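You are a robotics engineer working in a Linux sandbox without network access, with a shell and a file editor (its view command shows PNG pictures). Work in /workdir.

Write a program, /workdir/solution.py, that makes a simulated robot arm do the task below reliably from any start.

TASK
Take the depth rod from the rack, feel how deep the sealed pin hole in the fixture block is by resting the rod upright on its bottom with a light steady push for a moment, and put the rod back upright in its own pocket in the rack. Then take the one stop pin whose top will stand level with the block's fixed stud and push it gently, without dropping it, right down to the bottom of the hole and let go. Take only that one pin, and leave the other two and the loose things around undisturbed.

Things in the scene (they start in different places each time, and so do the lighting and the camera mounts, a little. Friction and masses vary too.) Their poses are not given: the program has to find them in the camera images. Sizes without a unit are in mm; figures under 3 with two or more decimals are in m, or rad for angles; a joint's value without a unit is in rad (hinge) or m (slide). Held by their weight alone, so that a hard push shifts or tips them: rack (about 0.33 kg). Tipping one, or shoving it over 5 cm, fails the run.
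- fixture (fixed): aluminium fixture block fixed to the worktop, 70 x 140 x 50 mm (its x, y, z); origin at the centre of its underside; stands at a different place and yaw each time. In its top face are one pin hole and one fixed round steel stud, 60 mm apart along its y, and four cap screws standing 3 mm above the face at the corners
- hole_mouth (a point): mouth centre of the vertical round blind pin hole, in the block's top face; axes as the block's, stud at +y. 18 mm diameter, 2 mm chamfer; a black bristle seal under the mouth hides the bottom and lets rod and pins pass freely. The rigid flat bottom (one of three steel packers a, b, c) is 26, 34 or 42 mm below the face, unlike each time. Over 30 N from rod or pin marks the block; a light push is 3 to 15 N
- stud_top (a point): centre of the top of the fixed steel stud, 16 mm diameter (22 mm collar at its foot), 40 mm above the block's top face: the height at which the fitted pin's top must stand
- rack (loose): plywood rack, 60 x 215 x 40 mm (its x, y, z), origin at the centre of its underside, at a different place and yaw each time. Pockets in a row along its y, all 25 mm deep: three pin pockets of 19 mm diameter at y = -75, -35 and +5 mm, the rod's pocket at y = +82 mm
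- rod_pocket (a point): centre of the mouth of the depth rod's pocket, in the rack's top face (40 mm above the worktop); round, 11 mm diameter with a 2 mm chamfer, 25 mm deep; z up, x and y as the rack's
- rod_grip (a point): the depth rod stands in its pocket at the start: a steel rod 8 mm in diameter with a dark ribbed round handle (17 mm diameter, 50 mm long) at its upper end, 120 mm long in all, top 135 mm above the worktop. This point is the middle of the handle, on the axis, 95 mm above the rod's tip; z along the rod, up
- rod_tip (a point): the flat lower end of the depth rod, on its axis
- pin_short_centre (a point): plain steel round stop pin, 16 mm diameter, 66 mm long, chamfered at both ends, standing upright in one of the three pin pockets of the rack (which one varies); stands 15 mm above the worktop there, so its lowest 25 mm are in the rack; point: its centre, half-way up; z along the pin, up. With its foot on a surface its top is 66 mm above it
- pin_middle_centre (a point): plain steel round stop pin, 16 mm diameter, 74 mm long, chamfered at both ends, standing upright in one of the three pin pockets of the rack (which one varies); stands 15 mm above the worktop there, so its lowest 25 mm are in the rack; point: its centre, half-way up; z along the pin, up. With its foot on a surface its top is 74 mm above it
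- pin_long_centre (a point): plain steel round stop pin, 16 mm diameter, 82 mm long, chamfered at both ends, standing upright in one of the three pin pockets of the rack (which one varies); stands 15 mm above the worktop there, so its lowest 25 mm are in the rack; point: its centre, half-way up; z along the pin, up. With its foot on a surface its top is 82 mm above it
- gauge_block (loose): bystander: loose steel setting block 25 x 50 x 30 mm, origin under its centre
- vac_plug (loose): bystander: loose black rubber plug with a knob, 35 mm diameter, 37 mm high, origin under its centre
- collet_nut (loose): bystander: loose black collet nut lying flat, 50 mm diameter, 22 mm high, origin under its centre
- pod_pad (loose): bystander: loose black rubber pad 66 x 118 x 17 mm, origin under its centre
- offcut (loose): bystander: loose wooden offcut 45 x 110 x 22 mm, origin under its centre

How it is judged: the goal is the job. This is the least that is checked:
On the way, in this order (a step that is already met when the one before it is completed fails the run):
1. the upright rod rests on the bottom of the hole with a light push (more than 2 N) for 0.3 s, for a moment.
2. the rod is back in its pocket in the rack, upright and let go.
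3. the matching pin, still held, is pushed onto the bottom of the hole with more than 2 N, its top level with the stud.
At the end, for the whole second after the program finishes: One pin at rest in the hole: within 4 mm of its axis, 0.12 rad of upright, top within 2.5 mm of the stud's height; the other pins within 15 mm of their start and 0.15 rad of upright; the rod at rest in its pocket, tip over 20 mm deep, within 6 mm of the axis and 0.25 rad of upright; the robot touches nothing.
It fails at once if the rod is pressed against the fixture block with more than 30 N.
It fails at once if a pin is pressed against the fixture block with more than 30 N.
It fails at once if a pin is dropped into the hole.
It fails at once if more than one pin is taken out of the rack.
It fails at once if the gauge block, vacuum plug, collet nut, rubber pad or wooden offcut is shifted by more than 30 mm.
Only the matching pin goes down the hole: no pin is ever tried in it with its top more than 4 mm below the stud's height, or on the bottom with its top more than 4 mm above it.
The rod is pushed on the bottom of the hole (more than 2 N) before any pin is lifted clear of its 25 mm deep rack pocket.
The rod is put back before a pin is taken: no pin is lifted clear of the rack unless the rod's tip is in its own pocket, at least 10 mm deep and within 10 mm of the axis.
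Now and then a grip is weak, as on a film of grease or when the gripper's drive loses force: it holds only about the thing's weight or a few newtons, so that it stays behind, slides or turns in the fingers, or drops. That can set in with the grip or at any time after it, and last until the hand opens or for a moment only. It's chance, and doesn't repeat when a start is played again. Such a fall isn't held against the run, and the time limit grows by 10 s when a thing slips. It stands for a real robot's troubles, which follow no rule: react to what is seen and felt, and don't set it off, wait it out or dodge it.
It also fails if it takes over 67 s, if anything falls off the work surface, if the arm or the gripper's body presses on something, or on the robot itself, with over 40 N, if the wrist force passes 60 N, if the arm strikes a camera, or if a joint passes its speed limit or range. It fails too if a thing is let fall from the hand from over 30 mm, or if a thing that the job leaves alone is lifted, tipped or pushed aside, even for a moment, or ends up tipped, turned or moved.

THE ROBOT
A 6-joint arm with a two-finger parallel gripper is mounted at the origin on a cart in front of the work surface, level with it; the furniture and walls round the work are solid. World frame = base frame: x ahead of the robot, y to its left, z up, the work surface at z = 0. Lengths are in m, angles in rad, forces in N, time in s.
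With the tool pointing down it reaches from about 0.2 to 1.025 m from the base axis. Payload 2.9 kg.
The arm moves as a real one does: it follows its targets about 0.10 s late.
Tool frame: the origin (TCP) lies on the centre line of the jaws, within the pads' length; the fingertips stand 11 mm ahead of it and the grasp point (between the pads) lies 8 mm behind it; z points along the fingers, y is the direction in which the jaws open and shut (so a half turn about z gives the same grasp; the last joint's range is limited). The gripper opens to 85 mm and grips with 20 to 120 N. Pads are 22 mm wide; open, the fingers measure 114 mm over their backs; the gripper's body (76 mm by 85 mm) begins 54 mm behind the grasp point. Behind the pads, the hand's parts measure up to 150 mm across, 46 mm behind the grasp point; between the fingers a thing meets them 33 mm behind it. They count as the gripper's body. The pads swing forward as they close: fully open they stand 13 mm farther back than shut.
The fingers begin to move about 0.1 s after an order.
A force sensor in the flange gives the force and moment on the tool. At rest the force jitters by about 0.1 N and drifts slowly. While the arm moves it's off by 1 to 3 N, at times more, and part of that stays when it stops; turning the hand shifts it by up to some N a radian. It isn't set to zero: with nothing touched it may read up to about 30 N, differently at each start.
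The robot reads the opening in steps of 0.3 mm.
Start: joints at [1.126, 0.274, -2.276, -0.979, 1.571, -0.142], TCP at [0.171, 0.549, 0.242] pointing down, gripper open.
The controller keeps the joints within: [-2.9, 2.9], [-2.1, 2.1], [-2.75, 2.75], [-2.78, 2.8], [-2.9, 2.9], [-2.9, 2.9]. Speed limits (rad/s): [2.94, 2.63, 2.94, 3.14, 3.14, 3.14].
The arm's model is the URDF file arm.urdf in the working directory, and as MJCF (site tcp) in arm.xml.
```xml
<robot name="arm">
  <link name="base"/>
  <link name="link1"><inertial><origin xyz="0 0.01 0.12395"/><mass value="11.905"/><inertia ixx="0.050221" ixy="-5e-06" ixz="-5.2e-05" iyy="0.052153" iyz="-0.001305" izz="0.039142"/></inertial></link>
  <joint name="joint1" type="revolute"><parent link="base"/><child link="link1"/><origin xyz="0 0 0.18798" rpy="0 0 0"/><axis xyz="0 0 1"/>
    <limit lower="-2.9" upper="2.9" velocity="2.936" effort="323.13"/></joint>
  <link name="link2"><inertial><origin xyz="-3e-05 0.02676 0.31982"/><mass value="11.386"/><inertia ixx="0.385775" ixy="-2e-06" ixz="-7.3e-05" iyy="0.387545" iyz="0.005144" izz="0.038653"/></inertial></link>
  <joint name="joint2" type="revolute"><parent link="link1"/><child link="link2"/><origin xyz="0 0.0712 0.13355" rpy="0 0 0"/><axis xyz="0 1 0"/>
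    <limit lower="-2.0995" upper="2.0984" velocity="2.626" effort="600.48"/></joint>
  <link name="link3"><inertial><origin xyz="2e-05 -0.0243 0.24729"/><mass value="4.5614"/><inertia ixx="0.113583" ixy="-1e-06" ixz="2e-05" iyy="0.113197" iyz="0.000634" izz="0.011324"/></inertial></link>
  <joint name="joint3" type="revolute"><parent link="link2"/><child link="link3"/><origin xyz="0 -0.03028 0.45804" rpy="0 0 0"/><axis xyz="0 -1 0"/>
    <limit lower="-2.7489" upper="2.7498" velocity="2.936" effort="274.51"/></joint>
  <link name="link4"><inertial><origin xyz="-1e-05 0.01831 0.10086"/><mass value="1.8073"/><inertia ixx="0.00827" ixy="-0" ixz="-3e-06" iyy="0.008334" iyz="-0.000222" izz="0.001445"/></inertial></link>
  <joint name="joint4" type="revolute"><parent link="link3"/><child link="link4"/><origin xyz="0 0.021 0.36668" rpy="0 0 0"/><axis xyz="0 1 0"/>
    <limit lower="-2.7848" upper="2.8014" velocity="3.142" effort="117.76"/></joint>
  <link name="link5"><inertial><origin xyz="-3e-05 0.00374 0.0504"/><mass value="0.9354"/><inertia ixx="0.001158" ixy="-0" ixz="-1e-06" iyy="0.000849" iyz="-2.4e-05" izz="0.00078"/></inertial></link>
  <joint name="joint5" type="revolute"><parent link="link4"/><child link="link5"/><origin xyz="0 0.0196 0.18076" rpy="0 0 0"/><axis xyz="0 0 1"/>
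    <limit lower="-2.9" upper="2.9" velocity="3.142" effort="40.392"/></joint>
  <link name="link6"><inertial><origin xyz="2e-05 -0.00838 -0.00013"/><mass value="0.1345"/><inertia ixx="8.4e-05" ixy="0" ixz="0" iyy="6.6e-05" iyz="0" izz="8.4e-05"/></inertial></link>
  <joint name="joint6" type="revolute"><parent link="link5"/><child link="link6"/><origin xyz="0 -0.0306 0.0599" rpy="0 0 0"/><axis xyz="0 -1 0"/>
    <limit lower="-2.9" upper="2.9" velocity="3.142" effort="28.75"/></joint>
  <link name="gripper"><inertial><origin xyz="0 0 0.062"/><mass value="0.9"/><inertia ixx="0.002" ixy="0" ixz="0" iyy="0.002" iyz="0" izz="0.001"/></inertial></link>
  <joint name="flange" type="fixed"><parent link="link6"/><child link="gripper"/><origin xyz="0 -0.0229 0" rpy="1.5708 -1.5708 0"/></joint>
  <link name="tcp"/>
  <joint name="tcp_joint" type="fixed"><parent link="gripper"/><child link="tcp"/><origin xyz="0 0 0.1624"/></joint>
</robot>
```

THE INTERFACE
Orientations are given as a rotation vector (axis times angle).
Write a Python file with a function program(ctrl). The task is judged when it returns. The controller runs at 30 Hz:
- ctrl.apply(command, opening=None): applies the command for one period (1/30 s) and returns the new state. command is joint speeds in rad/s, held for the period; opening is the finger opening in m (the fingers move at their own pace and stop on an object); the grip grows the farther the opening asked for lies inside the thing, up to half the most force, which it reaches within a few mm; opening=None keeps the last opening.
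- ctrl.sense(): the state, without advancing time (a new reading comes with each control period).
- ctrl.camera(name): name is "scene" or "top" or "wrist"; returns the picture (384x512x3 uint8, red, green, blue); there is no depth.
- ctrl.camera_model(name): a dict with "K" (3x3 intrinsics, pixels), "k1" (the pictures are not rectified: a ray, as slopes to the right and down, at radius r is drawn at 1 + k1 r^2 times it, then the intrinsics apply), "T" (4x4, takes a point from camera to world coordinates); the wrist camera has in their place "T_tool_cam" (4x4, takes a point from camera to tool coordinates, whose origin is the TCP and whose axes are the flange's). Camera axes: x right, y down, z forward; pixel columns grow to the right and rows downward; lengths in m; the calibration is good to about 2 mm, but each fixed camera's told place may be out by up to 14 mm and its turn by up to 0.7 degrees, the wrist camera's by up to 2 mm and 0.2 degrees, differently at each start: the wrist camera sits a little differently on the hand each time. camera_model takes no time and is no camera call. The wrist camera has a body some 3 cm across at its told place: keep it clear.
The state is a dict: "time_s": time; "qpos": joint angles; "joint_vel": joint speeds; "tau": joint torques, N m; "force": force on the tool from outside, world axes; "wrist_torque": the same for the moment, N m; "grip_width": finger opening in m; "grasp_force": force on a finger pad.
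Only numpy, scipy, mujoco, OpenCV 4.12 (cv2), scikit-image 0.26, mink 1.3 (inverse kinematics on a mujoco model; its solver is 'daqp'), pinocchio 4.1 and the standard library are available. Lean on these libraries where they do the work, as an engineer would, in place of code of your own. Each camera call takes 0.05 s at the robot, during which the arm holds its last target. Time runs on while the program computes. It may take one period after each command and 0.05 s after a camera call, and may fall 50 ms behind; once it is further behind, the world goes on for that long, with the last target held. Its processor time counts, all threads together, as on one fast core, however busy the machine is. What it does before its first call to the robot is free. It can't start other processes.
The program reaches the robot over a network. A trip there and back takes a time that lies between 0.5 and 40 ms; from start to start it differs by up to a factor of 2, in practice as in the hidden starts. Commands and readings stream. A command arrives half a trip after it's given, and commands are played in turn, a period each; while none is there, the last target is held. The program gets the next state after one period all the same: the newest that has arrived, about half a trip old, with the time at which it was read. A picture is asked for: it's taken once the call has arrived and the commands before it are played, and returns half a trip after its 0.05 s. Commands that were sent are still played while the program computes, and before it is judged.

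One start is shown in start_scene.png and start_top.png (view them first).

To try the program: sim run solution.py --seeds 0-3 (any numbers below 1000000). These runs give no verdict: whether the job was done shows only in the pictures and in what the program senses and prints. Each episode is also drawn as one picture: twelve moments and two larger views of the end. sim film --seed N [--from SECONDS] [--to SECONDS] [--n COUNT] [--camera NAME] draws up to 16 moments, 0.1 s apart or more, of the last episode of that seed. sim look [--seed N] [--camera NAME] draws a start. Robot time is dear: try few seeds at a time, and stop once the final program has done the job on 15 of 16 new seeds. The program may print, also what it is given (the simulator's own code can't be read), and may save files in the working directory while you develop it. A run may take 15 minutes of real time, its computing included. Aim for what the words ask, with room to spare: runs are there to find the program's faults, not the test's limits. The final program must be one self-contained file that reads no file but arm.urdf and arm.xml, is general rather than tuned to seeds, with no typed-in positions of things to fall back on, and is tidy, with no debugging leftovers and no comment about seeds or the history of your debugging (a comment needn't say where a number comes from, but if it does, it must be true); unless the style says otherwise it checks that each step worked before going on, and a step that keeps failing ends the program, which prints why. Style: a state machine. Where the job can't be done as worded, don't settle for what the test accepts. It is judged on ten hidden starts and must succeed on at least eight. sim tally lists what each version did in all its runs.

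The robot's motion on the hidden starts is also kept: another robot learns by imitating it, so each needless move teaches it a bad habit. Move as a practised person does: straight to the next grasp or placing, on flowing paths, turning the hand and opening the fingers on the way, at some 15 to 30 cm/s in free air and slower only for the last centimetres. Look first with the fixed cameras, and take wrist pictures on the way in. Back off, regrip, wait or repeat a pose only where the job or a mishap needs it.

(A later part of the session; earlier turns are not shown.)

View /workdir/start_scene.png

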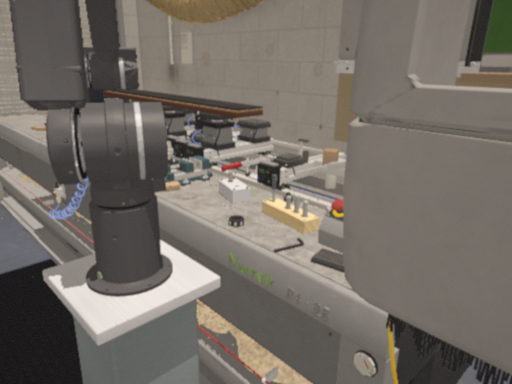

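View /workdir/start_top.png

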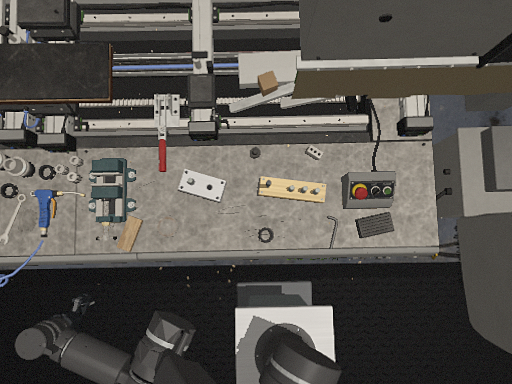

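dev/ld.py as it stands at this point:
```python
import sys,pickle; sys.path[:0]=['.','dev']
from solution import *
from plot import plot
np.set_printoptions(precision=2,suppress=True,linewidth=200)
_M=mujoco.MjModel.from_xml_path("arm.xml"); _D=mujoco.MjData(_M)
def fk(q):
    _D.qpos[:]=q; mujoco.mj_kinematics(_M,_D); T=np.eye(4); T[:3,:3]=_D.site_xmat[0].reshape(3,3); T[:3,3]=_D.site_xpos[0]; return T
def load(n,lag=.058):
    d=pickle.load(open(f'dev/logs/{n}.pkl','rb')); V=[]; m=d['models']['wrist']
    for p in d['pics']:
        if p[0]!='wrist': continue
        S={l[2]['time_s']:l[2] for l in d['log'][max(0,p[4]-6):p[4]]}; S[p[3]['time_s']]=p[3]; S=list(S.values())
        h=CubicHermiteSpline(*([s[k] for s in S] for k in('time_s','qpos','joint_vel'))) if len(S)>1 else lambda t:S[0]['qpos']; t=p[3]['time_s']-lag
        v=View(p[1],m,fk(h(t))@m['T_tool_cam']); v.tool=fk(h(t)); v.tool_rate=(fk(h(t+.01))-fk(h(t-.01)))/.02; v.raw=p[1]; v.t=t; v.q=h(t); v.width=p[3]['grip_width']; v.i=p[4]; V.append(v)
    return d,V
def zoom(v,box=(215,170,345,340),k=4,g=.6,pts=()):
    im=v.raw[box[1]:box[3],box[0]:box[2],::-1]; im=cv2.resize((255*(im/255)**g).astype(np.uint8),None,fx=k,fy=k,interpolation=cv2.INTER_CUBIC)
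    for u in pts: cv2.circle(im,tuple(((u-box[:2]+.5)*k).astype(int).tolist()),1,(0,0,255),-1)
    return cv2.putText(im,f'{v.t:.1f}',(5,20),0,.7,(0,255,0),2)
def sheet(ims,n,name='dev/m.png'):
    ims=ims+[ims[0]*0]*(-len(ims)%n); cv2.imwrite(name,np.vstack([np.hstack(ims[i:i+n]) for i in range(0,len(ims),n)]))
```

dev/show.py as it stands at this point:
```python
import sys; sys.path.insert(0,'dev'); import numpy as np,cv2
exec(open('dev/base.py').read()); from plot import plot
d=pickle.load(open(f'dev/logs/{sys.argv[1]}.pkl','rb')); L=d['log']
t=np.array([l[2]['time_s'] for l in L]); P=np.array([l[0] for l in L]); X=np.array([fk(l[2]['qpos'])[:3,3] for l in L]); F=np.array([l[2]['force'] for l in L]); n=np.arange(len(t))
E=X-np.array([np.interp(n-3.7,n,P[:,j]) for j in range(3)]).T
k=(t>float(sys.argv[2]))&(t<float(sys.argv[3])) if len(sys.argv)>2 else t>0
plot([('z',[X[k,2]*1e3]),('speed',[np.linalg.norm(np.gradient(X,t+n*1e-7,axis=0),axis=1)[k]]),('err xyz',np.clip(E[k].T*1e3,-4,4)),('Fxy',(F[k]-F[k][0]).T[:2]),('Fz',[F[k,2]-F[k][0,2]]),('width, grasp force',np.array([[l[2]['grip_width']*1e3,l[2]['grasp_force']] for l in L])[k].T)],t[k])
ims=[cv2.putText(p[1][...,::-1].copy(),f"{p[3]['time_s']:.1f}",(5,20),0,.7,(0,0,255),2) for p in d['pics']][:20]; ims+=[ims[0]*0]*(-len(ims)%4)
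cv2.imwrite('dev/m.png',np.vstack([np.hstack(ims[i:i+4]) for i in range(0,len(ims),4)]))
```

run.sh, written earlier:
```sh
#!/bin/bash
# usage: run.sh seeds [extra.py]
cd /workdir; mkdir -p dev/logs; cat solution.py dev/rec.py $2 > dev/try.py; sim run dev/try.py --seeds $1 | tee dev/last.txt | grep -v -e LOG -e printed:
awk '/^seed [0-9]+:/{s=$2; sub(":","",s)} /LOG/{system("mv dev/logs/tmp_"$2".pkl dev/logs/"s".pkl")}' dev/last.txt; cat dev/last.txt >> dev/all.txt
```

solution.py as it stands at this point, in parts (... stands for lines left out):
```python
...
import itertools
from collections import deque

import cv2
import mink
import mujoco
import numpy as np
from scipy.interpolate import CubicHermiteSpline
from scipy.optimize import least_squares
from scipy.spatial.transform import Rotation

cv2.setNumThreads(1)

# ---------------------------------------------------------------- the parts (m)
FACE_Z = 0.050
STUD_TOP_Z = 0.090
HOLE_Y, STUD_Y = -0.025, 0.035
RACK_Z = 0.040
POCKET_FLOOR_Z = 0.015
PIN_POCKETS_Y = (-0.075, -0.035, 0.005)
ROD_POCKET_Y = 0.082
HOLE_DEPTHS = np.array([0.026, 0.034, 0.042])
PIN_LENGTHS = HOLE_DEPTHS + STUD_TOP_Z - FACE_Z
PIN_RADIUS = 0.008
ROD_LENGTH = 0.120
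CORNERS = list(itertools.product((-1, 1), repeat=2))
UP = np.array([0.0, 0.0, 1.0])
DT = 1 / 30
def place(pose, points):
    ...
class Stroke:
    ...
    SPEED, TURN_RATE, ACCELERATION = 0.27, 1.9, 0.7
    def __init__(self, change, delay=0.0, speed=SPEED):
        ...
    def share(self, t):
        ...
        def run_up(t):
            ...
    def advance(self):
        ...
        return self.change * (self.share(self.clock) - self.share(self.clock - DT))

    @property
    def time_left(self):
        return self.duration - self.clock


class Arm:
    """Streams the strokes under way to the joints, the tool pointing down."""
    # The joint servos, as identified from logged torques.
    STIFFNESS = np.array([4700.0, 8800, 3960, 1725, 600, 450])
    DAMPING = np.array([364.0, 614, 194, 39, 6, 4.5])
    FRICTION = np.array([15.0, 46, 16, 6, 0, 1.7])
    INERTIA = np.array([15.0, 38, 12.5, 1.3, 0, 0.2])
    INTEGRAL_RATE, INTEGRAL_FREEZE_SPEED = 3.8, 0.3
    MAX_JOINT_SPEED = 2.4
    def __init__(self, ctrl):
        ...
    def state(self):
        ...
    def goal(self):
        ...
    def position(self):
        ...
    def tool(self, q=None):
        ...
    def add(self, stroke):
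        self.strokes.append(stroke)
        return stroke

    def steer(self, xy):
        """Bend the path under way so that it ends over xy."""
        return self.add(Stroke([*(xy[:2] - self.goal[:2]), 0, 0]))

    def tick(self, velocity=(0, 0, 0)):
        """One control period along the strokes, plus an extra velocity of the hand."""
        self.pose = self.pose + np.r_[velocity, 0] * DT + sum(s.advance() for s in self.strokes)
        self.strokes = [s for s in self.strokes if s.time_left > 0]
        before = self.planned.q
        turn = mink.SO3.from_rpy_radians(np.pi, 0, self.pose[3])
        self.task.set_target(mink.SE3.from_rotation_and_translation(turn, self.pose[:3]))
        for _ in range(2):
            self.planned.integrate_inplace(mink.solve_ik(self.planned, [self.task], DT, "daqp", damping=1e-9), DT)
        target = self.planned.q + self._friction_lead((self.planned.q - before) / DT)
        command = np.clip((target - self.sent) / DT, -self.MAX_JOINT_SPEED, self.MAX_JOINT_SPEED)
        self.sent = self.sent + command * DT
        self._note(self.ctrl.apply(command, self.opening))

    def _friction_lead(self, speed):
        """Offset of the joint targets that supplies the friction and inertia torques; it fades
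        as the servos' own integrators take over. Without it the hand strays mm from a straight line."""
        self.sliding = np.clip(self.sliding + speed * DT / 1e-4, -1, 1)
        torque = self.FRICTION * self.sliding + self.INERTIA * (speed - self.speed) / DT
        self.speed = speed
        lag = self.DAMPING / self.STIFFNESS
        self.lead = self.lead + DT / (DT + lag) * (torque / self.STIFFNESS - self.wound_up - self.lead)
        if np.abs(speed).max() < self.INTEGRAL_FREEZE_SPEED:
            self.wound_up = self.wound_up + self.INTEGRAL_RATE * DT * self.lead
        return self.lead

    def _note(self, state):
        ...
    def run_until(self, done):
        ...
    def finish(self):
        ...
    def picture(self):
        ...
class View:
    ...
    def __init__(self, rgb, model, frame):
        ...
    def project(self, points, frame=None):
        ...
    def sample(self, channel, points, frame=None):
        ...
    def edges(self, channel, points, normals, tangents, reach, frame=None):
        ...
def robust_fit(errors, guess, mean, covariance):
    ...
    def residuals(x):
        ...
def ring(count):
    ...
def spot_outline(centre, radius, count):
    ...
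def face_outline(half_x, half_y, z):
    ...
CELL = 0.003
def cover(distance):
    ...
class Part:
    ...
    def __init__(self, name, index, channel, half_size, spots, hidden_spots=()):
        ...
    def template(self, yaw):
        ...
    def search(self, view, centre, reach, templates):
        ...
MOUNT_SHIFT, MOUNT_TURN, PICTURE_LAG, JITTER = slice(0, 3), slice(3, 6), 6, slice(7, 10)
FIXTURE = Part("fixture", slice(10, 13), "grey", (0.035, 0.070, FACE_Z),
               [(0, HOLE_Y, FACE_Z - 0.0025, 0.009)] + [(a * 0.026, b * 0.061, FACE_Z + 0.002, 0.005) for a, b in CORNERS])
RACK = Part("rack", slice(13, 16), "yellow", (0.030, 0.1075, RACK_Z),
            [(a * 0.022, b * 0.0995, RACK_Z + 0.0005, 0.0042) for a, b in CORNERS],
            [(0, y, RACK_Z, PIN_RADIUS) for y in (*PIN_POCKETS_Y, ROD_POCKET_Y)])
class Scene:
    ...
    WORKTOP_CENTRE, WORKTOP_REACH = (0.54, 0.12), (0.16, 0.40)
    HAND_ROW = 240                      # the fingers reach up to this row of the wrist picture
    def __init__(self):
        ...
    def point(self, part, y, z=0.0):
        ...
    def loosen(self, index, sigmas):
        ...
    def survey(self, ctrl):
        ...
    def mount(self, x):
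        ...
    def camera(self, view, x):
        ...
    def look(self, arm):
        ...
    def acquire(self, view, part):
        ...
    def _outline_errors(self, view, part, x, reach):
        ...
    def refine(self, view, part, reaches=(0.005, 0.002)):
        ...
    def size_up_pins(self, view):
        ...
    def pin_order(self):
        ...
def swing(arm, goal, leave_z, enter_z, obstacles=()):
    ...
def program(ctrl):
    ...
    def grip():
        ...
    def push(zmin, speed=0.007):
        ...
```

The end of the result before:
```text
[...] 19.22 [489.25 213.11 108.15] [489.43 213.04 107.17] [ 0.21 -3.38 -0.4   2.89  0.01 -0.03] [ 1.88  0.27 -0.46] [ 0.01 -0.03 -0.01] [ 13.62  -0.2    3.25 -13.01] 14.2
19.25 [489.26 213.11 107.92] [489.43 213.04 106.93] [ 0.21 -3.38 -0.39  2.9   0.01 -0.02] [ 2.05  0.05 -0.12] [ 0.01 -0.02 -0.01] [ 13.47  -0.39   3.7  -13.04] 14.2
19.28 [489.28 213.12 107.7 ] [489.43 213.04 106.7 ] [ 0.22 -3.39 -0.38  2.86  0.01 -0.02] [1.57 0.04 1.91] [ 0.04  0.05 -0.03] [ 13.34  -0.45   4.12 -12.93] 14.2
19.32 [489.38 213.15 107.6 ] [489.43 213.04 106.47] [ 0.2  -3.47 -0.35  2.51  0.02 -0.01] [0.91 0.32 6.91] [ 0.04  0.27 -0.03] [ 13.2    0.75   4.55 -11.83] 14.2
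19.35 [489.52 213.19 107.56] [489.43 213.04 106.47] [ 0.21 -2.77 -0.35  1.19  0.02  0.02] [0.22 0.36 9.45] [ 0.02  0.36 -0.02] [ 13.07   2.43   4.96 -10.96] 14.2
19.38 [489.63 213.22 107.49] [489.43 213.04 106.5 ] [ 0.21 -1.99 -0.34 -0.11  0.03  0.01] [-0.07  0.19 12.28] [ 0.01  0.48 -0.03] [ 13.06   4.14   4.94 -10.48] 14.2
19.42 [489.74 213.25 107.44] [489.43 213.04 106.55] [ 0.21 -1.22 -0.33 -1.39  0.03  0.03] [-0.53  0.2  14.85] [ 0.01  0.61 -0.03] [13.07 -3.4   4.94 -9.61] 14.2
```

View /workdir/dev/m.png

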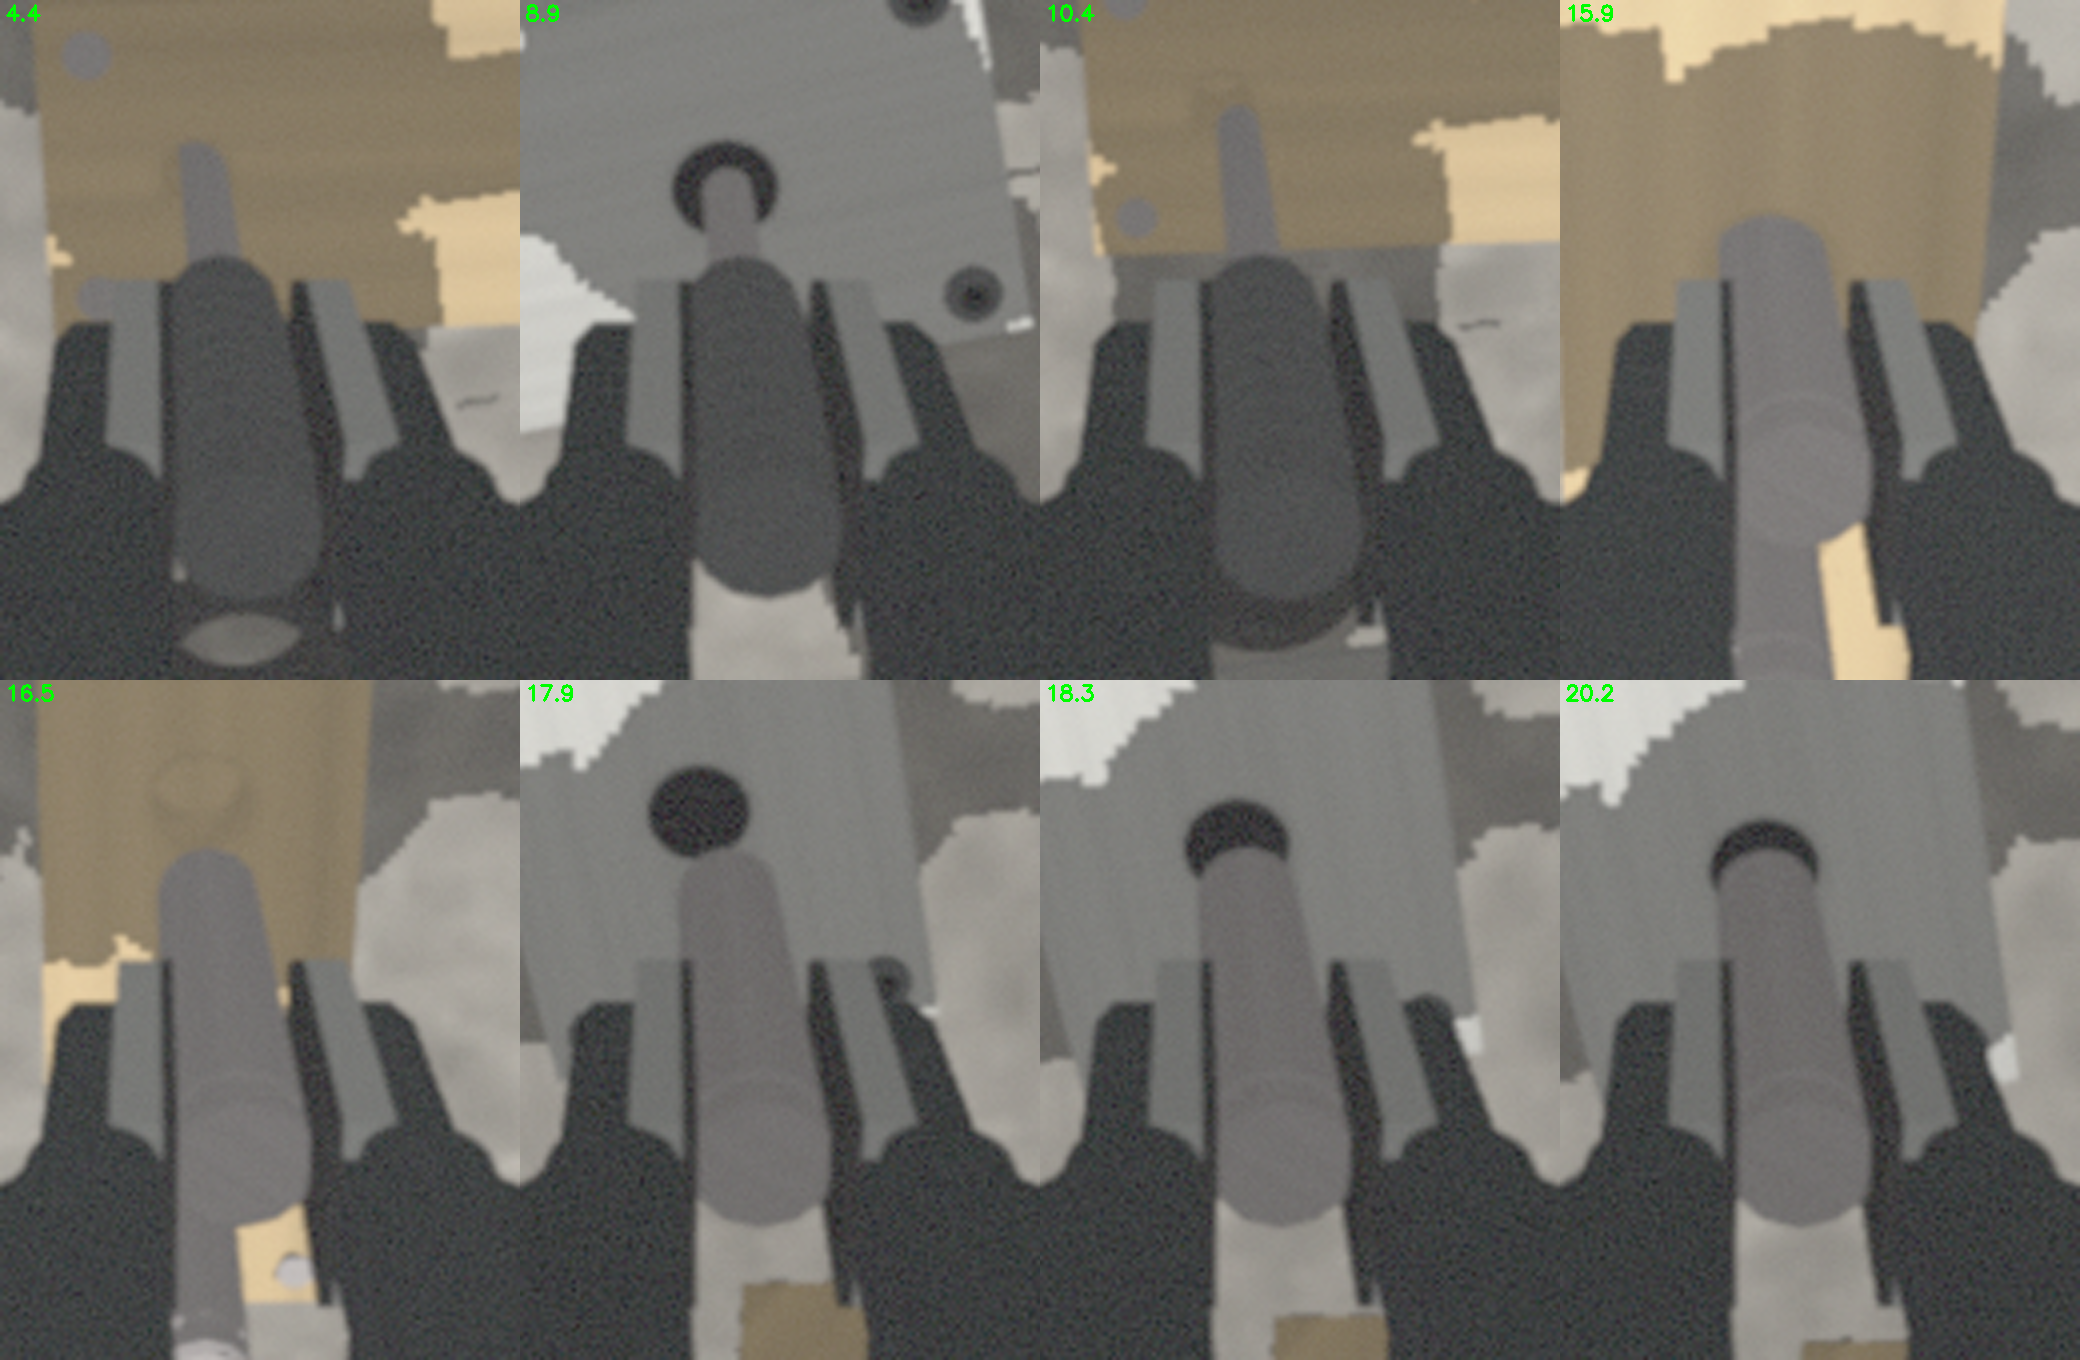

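```bash
cd /workdir; cat > dev/a2.py <<'E'
from ld import *
import solution; solution.print=lambda *a:None
d,V=load(3); L=d['log']
t=np.array([l[2]['time_s'] for l in L]); q=np.array([l[2]['qpos'] for l in L]); v=np.array([l[2]['joint_vel'] for l in L]); tau=np.array([l[2]['tau'] for l in L]); R=np.array([l[1] for l in L]); Q=q[0]+np.cumsum([l[3] for l in L],0)/30
x0=np.array([0.3,-1.2,1.6,3.7,0.1,-6.8,7.9,0,0,0,487.5,238.4,65.5,497.3,-35.3,-135.9])/1e3
for w in V:
    o=[]
    for part,y in((FIXTURE,HOLE_Y),(RACK,ROD_POCKET_Y)):
        s=Scene(); s.model=d['models']['wrist']; s.x=x0.copy(); s.covariance=np.diag(np.r_[[1e-6]*9,.003,[.01,.01,.1]*2]**2)
        o+=[np.r_[s.point(part,y)[:2],s.x[part.index][2],s.x[9]]*1e3 if s.refine(w,part,(.005,.003,.002)) else None]
    dirs=[int(np.sign(v[:w.i,j][abs(v[:w.i,j])>.005][-1])) for j in (0,1,2,3,5)]
    print(round(w.t,1),dirs,np.linalg.norm(w.tool_rate[:3,3]).round(2),*o)
G=[]
for i in range(len(t)):
    import ld; ld._D.qpos[:]=q[i]; ld._D.qvel[:]=v[i]; mujoco.mj_forward(ld._M,ld._D); G.append(ld._D.qfrc_bias.copy())
u=tau-G; n=len(t); sh=lambda X,k:X[np.clip(np.arange(n)-k,0,n-1)]; Vc=(Q-sh(Q,1))*30
ok=np.ones(n,bool)
for p in d['pics']: ok[p[4]:p[4]+8]=False
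F=np.array([l[2]['force'][2] for l in L]); rows=[]
for j in (0,1,2,3,5):
    gate=(abs(v).max(1)<.3)&(F<5); e=np.interp(np.arange(n)-3.6,np.arange(n),Q[:,j])-q[:,j]
    X=np.column_stack([Q[:,j]-q[:,j],v[:,j]]+[sh(Vc,k)[:,j] for k in range(7)])
    dX=np.c_[(gate*(e+sh(e,1))/2)[1:]*np.diff(t),np.diff(X,axis=0)][ok[1:]]; y=np.diff(u[:,j])[ok[1:]]
    c=np.linalg.lstsq(dX,y,rcond=None)[0]; print(j,np.std(dX@c-y),c[:3],c[3:]/c[1]*30)
    if j<4: rows+=[(f'j{j+1} u, I',[u[:,j],np.where(ok,u[:,j]-X@c[1:],0)])]
plot(rows+[('vmax',[abs(v).max(1).clip(0,.6)]),('F',[F])],t)
E
python dev/a2.py
```

View /workdir/dev/p.png

```text
2.5 [-1, 1, 1, 1, 1] 0.27 [489.51 212.78  65.9   -0.17] [ 508.93   46.14 -136.71   -0.48]
3.2 [-1, 1, -1, -1, 1] 0.08 [489.78 211.91  65.11  -1.13] [ 508.51   46.08 -135.84    0.52]
4.4 [-1, 1, -1, -1, -1] 0.0 None None
4.8 [-1, -1, -1, 1, -1] 0.13 None [ 508.03   45.88 -134.17   -1.4 ]
5.8 [1, 1, 1, 1, 1] 0.12 [489.57 213.15  63.71  -0.09] [ 508.87   46.76 -131.11   -1.98]
8.9 [-1, 1, -1, -1, -1] 0.0 [489.38 213.25  65.42  -0.01] None
10.4 [-1, 1, -1, -1, -1] 0.07 None [ 508.04   45.94 -132.85   -0.2 ]
12.7 [1, 1, -1, -1, 1] 0.0 None None
14.7 [-1, 1, -1, -1, -1] 0.05 None [ 508.69   45.15 -142.54   -0.37]
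15.9 [-1, 1, 1, -1, -1] 0.0 None None
16.5 [-1, -1, 1, 1, -1] 0.21 None [ 508.54   45.15 -141.89   -0.4 ]
17.9 [1, 1, 1, -1, 1] 0.13 [489.17 214.06  66.11  -0.45] None
18.3 [1, 1, -1, -1, 1] 0.02 [489.14 214.05  65.99  -0.53] None
20.2 [1, 1, -1, -1, 1] 0.0 [489.18 214.01  65.73  -0.6 ] None
21.2 [1, -1, 1, 1, 1] 0.04 [488.89 214.    66.23  -0.78] None
0 0.4223830171102082 [11728.57  4135.71  -327.08] [-0.96 -1.11  0.05  0.12  0.08  0.13  0.01]
1 1.521804974269756 [22897.27  8131.17  -565.17] [-0.97 -0.99 -0.24  0.11  0.12  0.05  0.01]
2 0.47685446000966447 [10308.12  3771.21  -177.56] [-0.98 -0.98 -0.42 -0.09 -0.02 -0.   -0.02]
3 0.2598389147368542 [2146.92 1702.04  -35.89] [-0.98 -0.99 -0.66 -0.36 -0.18 -0.11 -0.08]
5 0.034865563201507035 [1172.91  390.06   -5.89] [-1.01 -1.01 -0.65 -0.43 -0.23 -0.14 -0.12]
```

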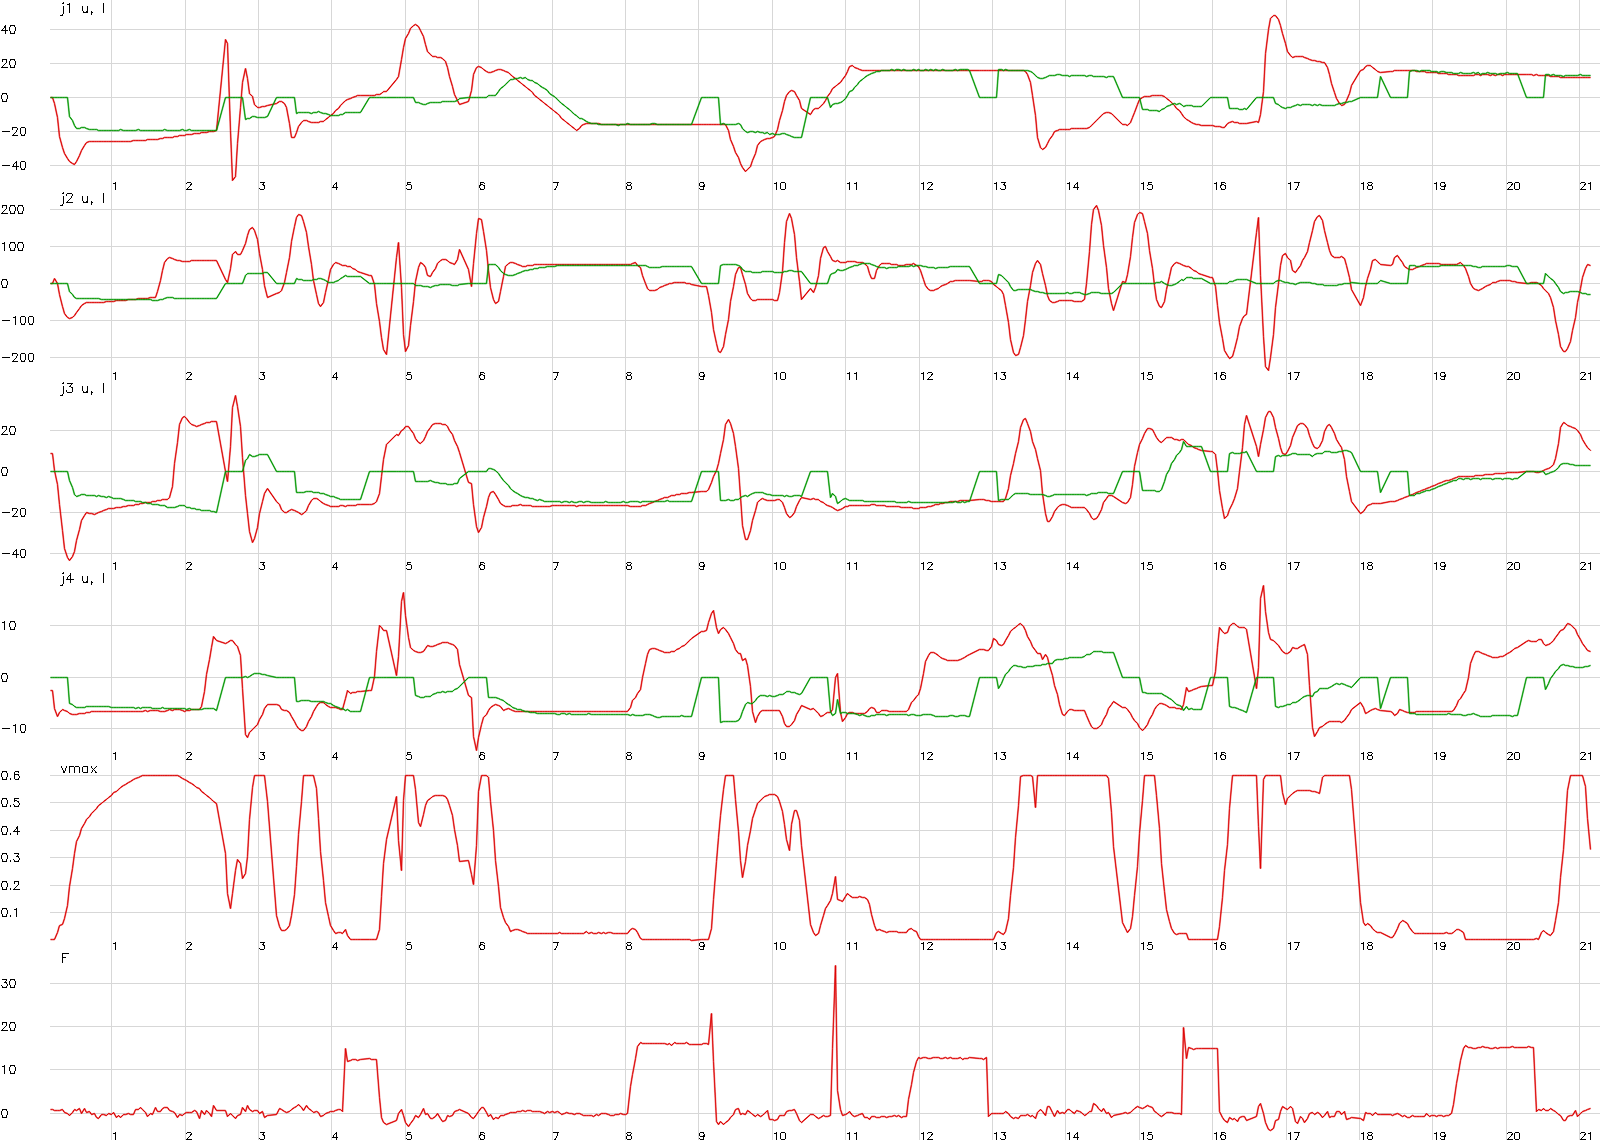

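```bash
cd /workdir; python - <<'E'
s=open('solution.py').read()
a=s.index('class Arm:'); b=s.index('    @property\n    def state')
s=s[:a]+'''class FrictionLead:
    """Offsets the joint targets so that the servos supply the friction and inertia torques at once.
    Without this the joints stick at every start and reversal, and the hand strays by some mm.
    The servo constants were identified from logged joint torques."""
    STIFFNESS = np.array([4200.0, 8200, 3800, 1700, 600, 400])
    DAMPING = np.array([330.0, 570, 180, 36, 8, 6])
    FRICTION = np.array([15.0, 47, 16, 5.8, 0, 1.6])
    DRAG = np.array([14.0, 45, 15, 2.5, 0, 0.8])
    INERTIA = np.array([15.0, 38, 12.5, 1.3, 0, 0.2])
    INTEGRAL_RATE, INTEGRAL_FREEZE_SPEED = 3.7, 0.3
    # A servo follows this blend of the targets sent 0, 1, 2 ... periods ago.
    BLEND = np.array([0, 0.02, 0.16, 0.31, 0.23, 0.12, 0.07, 0.05, 0.04])

    def __init__(self, model, state):
        self.model, self.data = model, mujoco.MjData(model)
        self.speed, self.sliding, self.lead, self.integral, self.correction = np.zeros((5, 6))
        self.latest = np.array([state["qpos"], self.lead, self.integral])
        self.history = deque([(state["time_s"] - 1, self.latest)], maxlen=26)

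    def played(self, state):
        """Note that the latest target was sent in the period before this state."""
        time, before = self.history[-1]
        start = max(state["time_s"] - DT, time + 1e-6)
        self.history.extend([(start, before), (max(state["time_s"], start + 1e-6), self.latest)])

    def target(self, planned, state, pressing):
        times, values = zip(*self.history)
        past = make_interp_spline(times, values, k=1)(
            np.clip(state["time_s"] - DT * np.arange(len(self.BLEND)), times[0], times[-1]))
        due, lead, integral = np.tensordot(self.BLEND, past, 1)
        due_speed = -self.BLEND @ np.gradient(past[:, 0] + past[:, 1], DT, axis=0)
        error = due - state["qpos"]

        # The torque that the model leaves unexplained is what the servos' integrators hold.
        self.data.qpos[:], self.data.qvel[:] = state["qpos"], state["joint_vel"]
        mujoco.mj_forward(self.model, self.data)
        torque = state["tau"] - self.data.qfrc_bias - self.DAMPING * (due_speed - state["joint_vel"])
        self.correction = 0.7 * self.correction + 0.3 * (torque / self.STIFFNESS - error - lead - integral)

        speed = (planned - self.latest[0]) / DT
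        if pressing:
            speed = self.speed = np.zeros(6)
        else:
            wanted = speed + 4 * (error - np.clip(error, -3e-4, 3e-4))
            self.sliding = np.clip(self.sliding + wanted * DT / 5e-5, -1, 1)
        needed = self.FRICTION * self.sliding + self.DRAG * speed + self.INERTIA * (speed - self.speed) / DT
        self.speed = speed
        shortfall = needed / self.STIFFNESS - self.integral - self.correction - self.lead
        self.lead = self.lead + shortfall * DT / (DT + self.DAMPING / self.STIFFNESS)
        if not pressing and np.abs(speed).max() < self.INTEGRAL_FREEZE_SPEED:
            self.integral = self.integral + self.INTEGRAL_RATE * DT * self.lead
        self.latest = np.array([planned, self.lead, self.integral])
        return planned + self.lead


class Arm:
    """Streams the strokes under way to the joints, the tool pointing down."""
    MAX_JOINT_SPEED = 2.4

    def __init__(self, ctrl):
        model = mujoco.MjModel.from_xml_path("arm.xml")
        self.planned, self.probe = mink.Configuration(model), mink.Configuration(model)
        self.task = mink.FrameTask("tcp", "site", position_cost=1.0, orientation_cost=0.3)
        self.ctrl = ctrl
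        self.states = deque([ctrl.sense()], maxlen=12)
        self.servo = FrictionLead(model, self.state)
        self.sent = np.array(self.state["qpos"])
        self.planned.update(self.sent)
        tool = self.tool()
        self.pose = np.r_[tool[:3, 3], np.arctan2(tool[1, 0], tool[0, 0])]
        self.strokes = []
        self.opening = None

'''+s[b:]
a=s.index('    def _friction_lead'); b=s.index('    def _note'); s=s[:a]+s[b:]
s=s.replace("def tick(self, velocity=(0, 0, 0)):","def tick(self, velocity=(0, 0, 0), pressing=False):").replace("        before = self.planned.q\n","")
s=s.replace("self.planned.q + self._friction_lead((self.planned.q - before) / DT)","self.servo.target(self.planned.q, self.state, pressing)").replace("self.opening))\n","self.opening))\n        self.servo.played(self.state)\n").replace("import CubicHermiteSpline","import CubicHermiteSpline, make_interp_spline")
open('solution.py','w').write(s)
E
cat > dev/e2.py <<'E'
def _program(ctrl):
    scene = Scene(); arm = Arm(ctrl); scene.survey(ctrl)
    arm.add(Stroke(np.r_[scene.point(FIXTURE,HOLE_Y)[:2],.17,1.4]-arm.goal)); arm.finish()
    v=scene.look(arm); scene.acquire(v,FIXTURE); scene.refine(v,FIXTURE,(.009,.004,.002))
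    arm.opening=.03
    for c in [(0,0,-40,0),(0,1,0,0),(0,1,0,0),(0,1,0,0),(0,5,0,0),(0,-1,0,0),(0,-1,0,0),(0,-1,0,0),(0,-5,0,0),(8,0,0,0),(-8,0,0,0),(0,0,10,0),(0,0,-10,0),(0,0,0,100),(0,0,0,-100)]:
        arm.add(Stroke(np.array(c)/1e3)); arm.finish()
        for _ in range(7): arm.tick()
        scene.look(arm)
E
dev/run.sh 4 dev/e2.py; python dev/show.py 4
cat > dev/a3.py <<'E'
from ld import *
import solution,re; solution.print=lambda *a:None
d,V=load(4); L=d['log']
x0=np.array(re.search(r'fixture.*\[(.*)\]',open('dev/last.txt').read())[1].split(),float)/1e3
for w in V:
    s=Scene(); s.model=d['models']['wrist']; s.x=x0.copy(); s.covariance=np.diag(np.r_[[1e-6]*9,.003,[.01,.01,.1]*2]**2); s.refine(w,FIXTURE,(.005,.003,.002))
    print(round(w.t,1),w.tool[:3,3]*1e3,(w.q-V[1].q)*1e3,L[w.i-1][2]['tau'][[0,1,2,3,5]].round(),np.r_[s.point(FIXTURE,HOLE_Y)[:2],s.x[12],s.x[9]]*1e3)
E
python dev/a3.py
```

View /workdir/dev/p.png

```text
seed 4: ran (13.37 s, 0.06 s of it while the program computed)
  peaks (forces smoothed over 0.04 s; joint_speed as a share of its limit): {'wrist_N': 19.24, 'joint_speed': 0.71}
    fixture 118 123 [   0.1    0.    -0.5    0.4   -1.5   -0.5   -0.     0.     0.     0.   556.8  259.8 -339.8  522.   -33.  -174.5]
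seed 4 drawn, picture: /workdir/pics/film_6_4.png
1 run
2.4 [536.65 240.64 170.06] [   1.76 -110.82   13.09  127.33   -1.55    2.17] [ -2. -22.  23.  -0.  -2.] [ 548.39  236.26 -340.11   -0.05]
3.2 [538.06 240.33 131.49] [0. 0. 0. 0. 0. 0.] [-15. -39.  -4. -10.  -2.] [ 548.54  236.38 -338.82    0.06]
3.8 [538.23 241.69 130.65] [ 2.16  2.27  2.59  1.53 -0.01  2.7 ] [  13. -107.   18.  -13.   -2.] [ 548.45  236.39 -339.      0.25]
4.5 [537.94 242.37 129.66] [ 3.4   4.    3.78  3.07 -0.    4.23] [ 16. -23.  27.  -1.  -1.] [ 548.53  236.4  -338.81    0.06]
5.1 [537.76 243.21 130.22] [4.88 3.04 3.77 3.06 0.   5.81] [16.  1. -3.  1.  0.] [ 548.5   236.41 -339.29    0.02]
5.7 [538.34 248.29 130.52] [12.9   4.53 10.68  7.68 -0.   13.64] [  17. -110.   13.   -0.    2.] [ 548.45  236.4  -339.54    0.04]
6.3 [538.15 247.23 129.88] [11.27  5.42  9.43  6.46 -0.01 11.36] [-16. -13.  28. -12.   0.] [ 548.38  236.36 -339.29    0.08]
7.0 [537.27 246.22 130.45] [10.05  2.7   6.37  6.48  0.    9.85] [-15.   9.  10. -14.   0.] [ 548.54  236.42 -338.98   -0.12]
7.6 [537.33 245.27 130.67] [ 8.47  2.11  5.14  5.32 -0.    8.27] [-16. -88.  -3.  -9.  -0.] [ 548.46  236.4  -339.16    0.04]
8.2 [537.42 240.44 129.78] [ 0.48  2.71  0.31  0.96 -0.    0.37] [ -17. -111.   -4.  -13.   -2.] [ 548.55  236.41 -338.72    0.06]
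8.9 [545.94 240.45 129.66] [-3.5   8.83 21.89 16.21 -0.01 -2.97] [-16. -39.  -7.  -0.  -2.] [ 548.45  236.43 -339.24    0.08]
9.5 [538.03 240.62 130.54] [0.48 1.7  1.36 1.69 0.02 0.73] [ 7.  5. 22. -5. -1.] [ 548.58  236.43 -339.03   -0.03]
10.1 [538.44 240.28 141.44] [ -0.27 -28.29   3.5   32.07   0.01   1.35] [-10.  -7.  28.  -0.   1.] [ 548.49  236.36 -339.16    0.1 ]
10.7 [536.5  240.25 129.26] [ 0.61  2.19 -0.71  3.    0.02  1.29] [   3. -110.   22.  -10.    1.] [ 548.48  236.4  -338.9    -0.02]
11.4 [536.32 239.62 128.28] [ -0.34   4.    -1.21   2.03   0.   -99.54] [ 18. -11.  -1.  -1.  -2.] [ 548.48  236.51 -339.2     0.16]
12.0 [538.11 240.1  130.74] [-0.41  1.17  0.85  1.45  0.01  1.58] [ -15. -101.    4.   -0.    2.] [ 548.52  236.4  -339.04    0.04]
```

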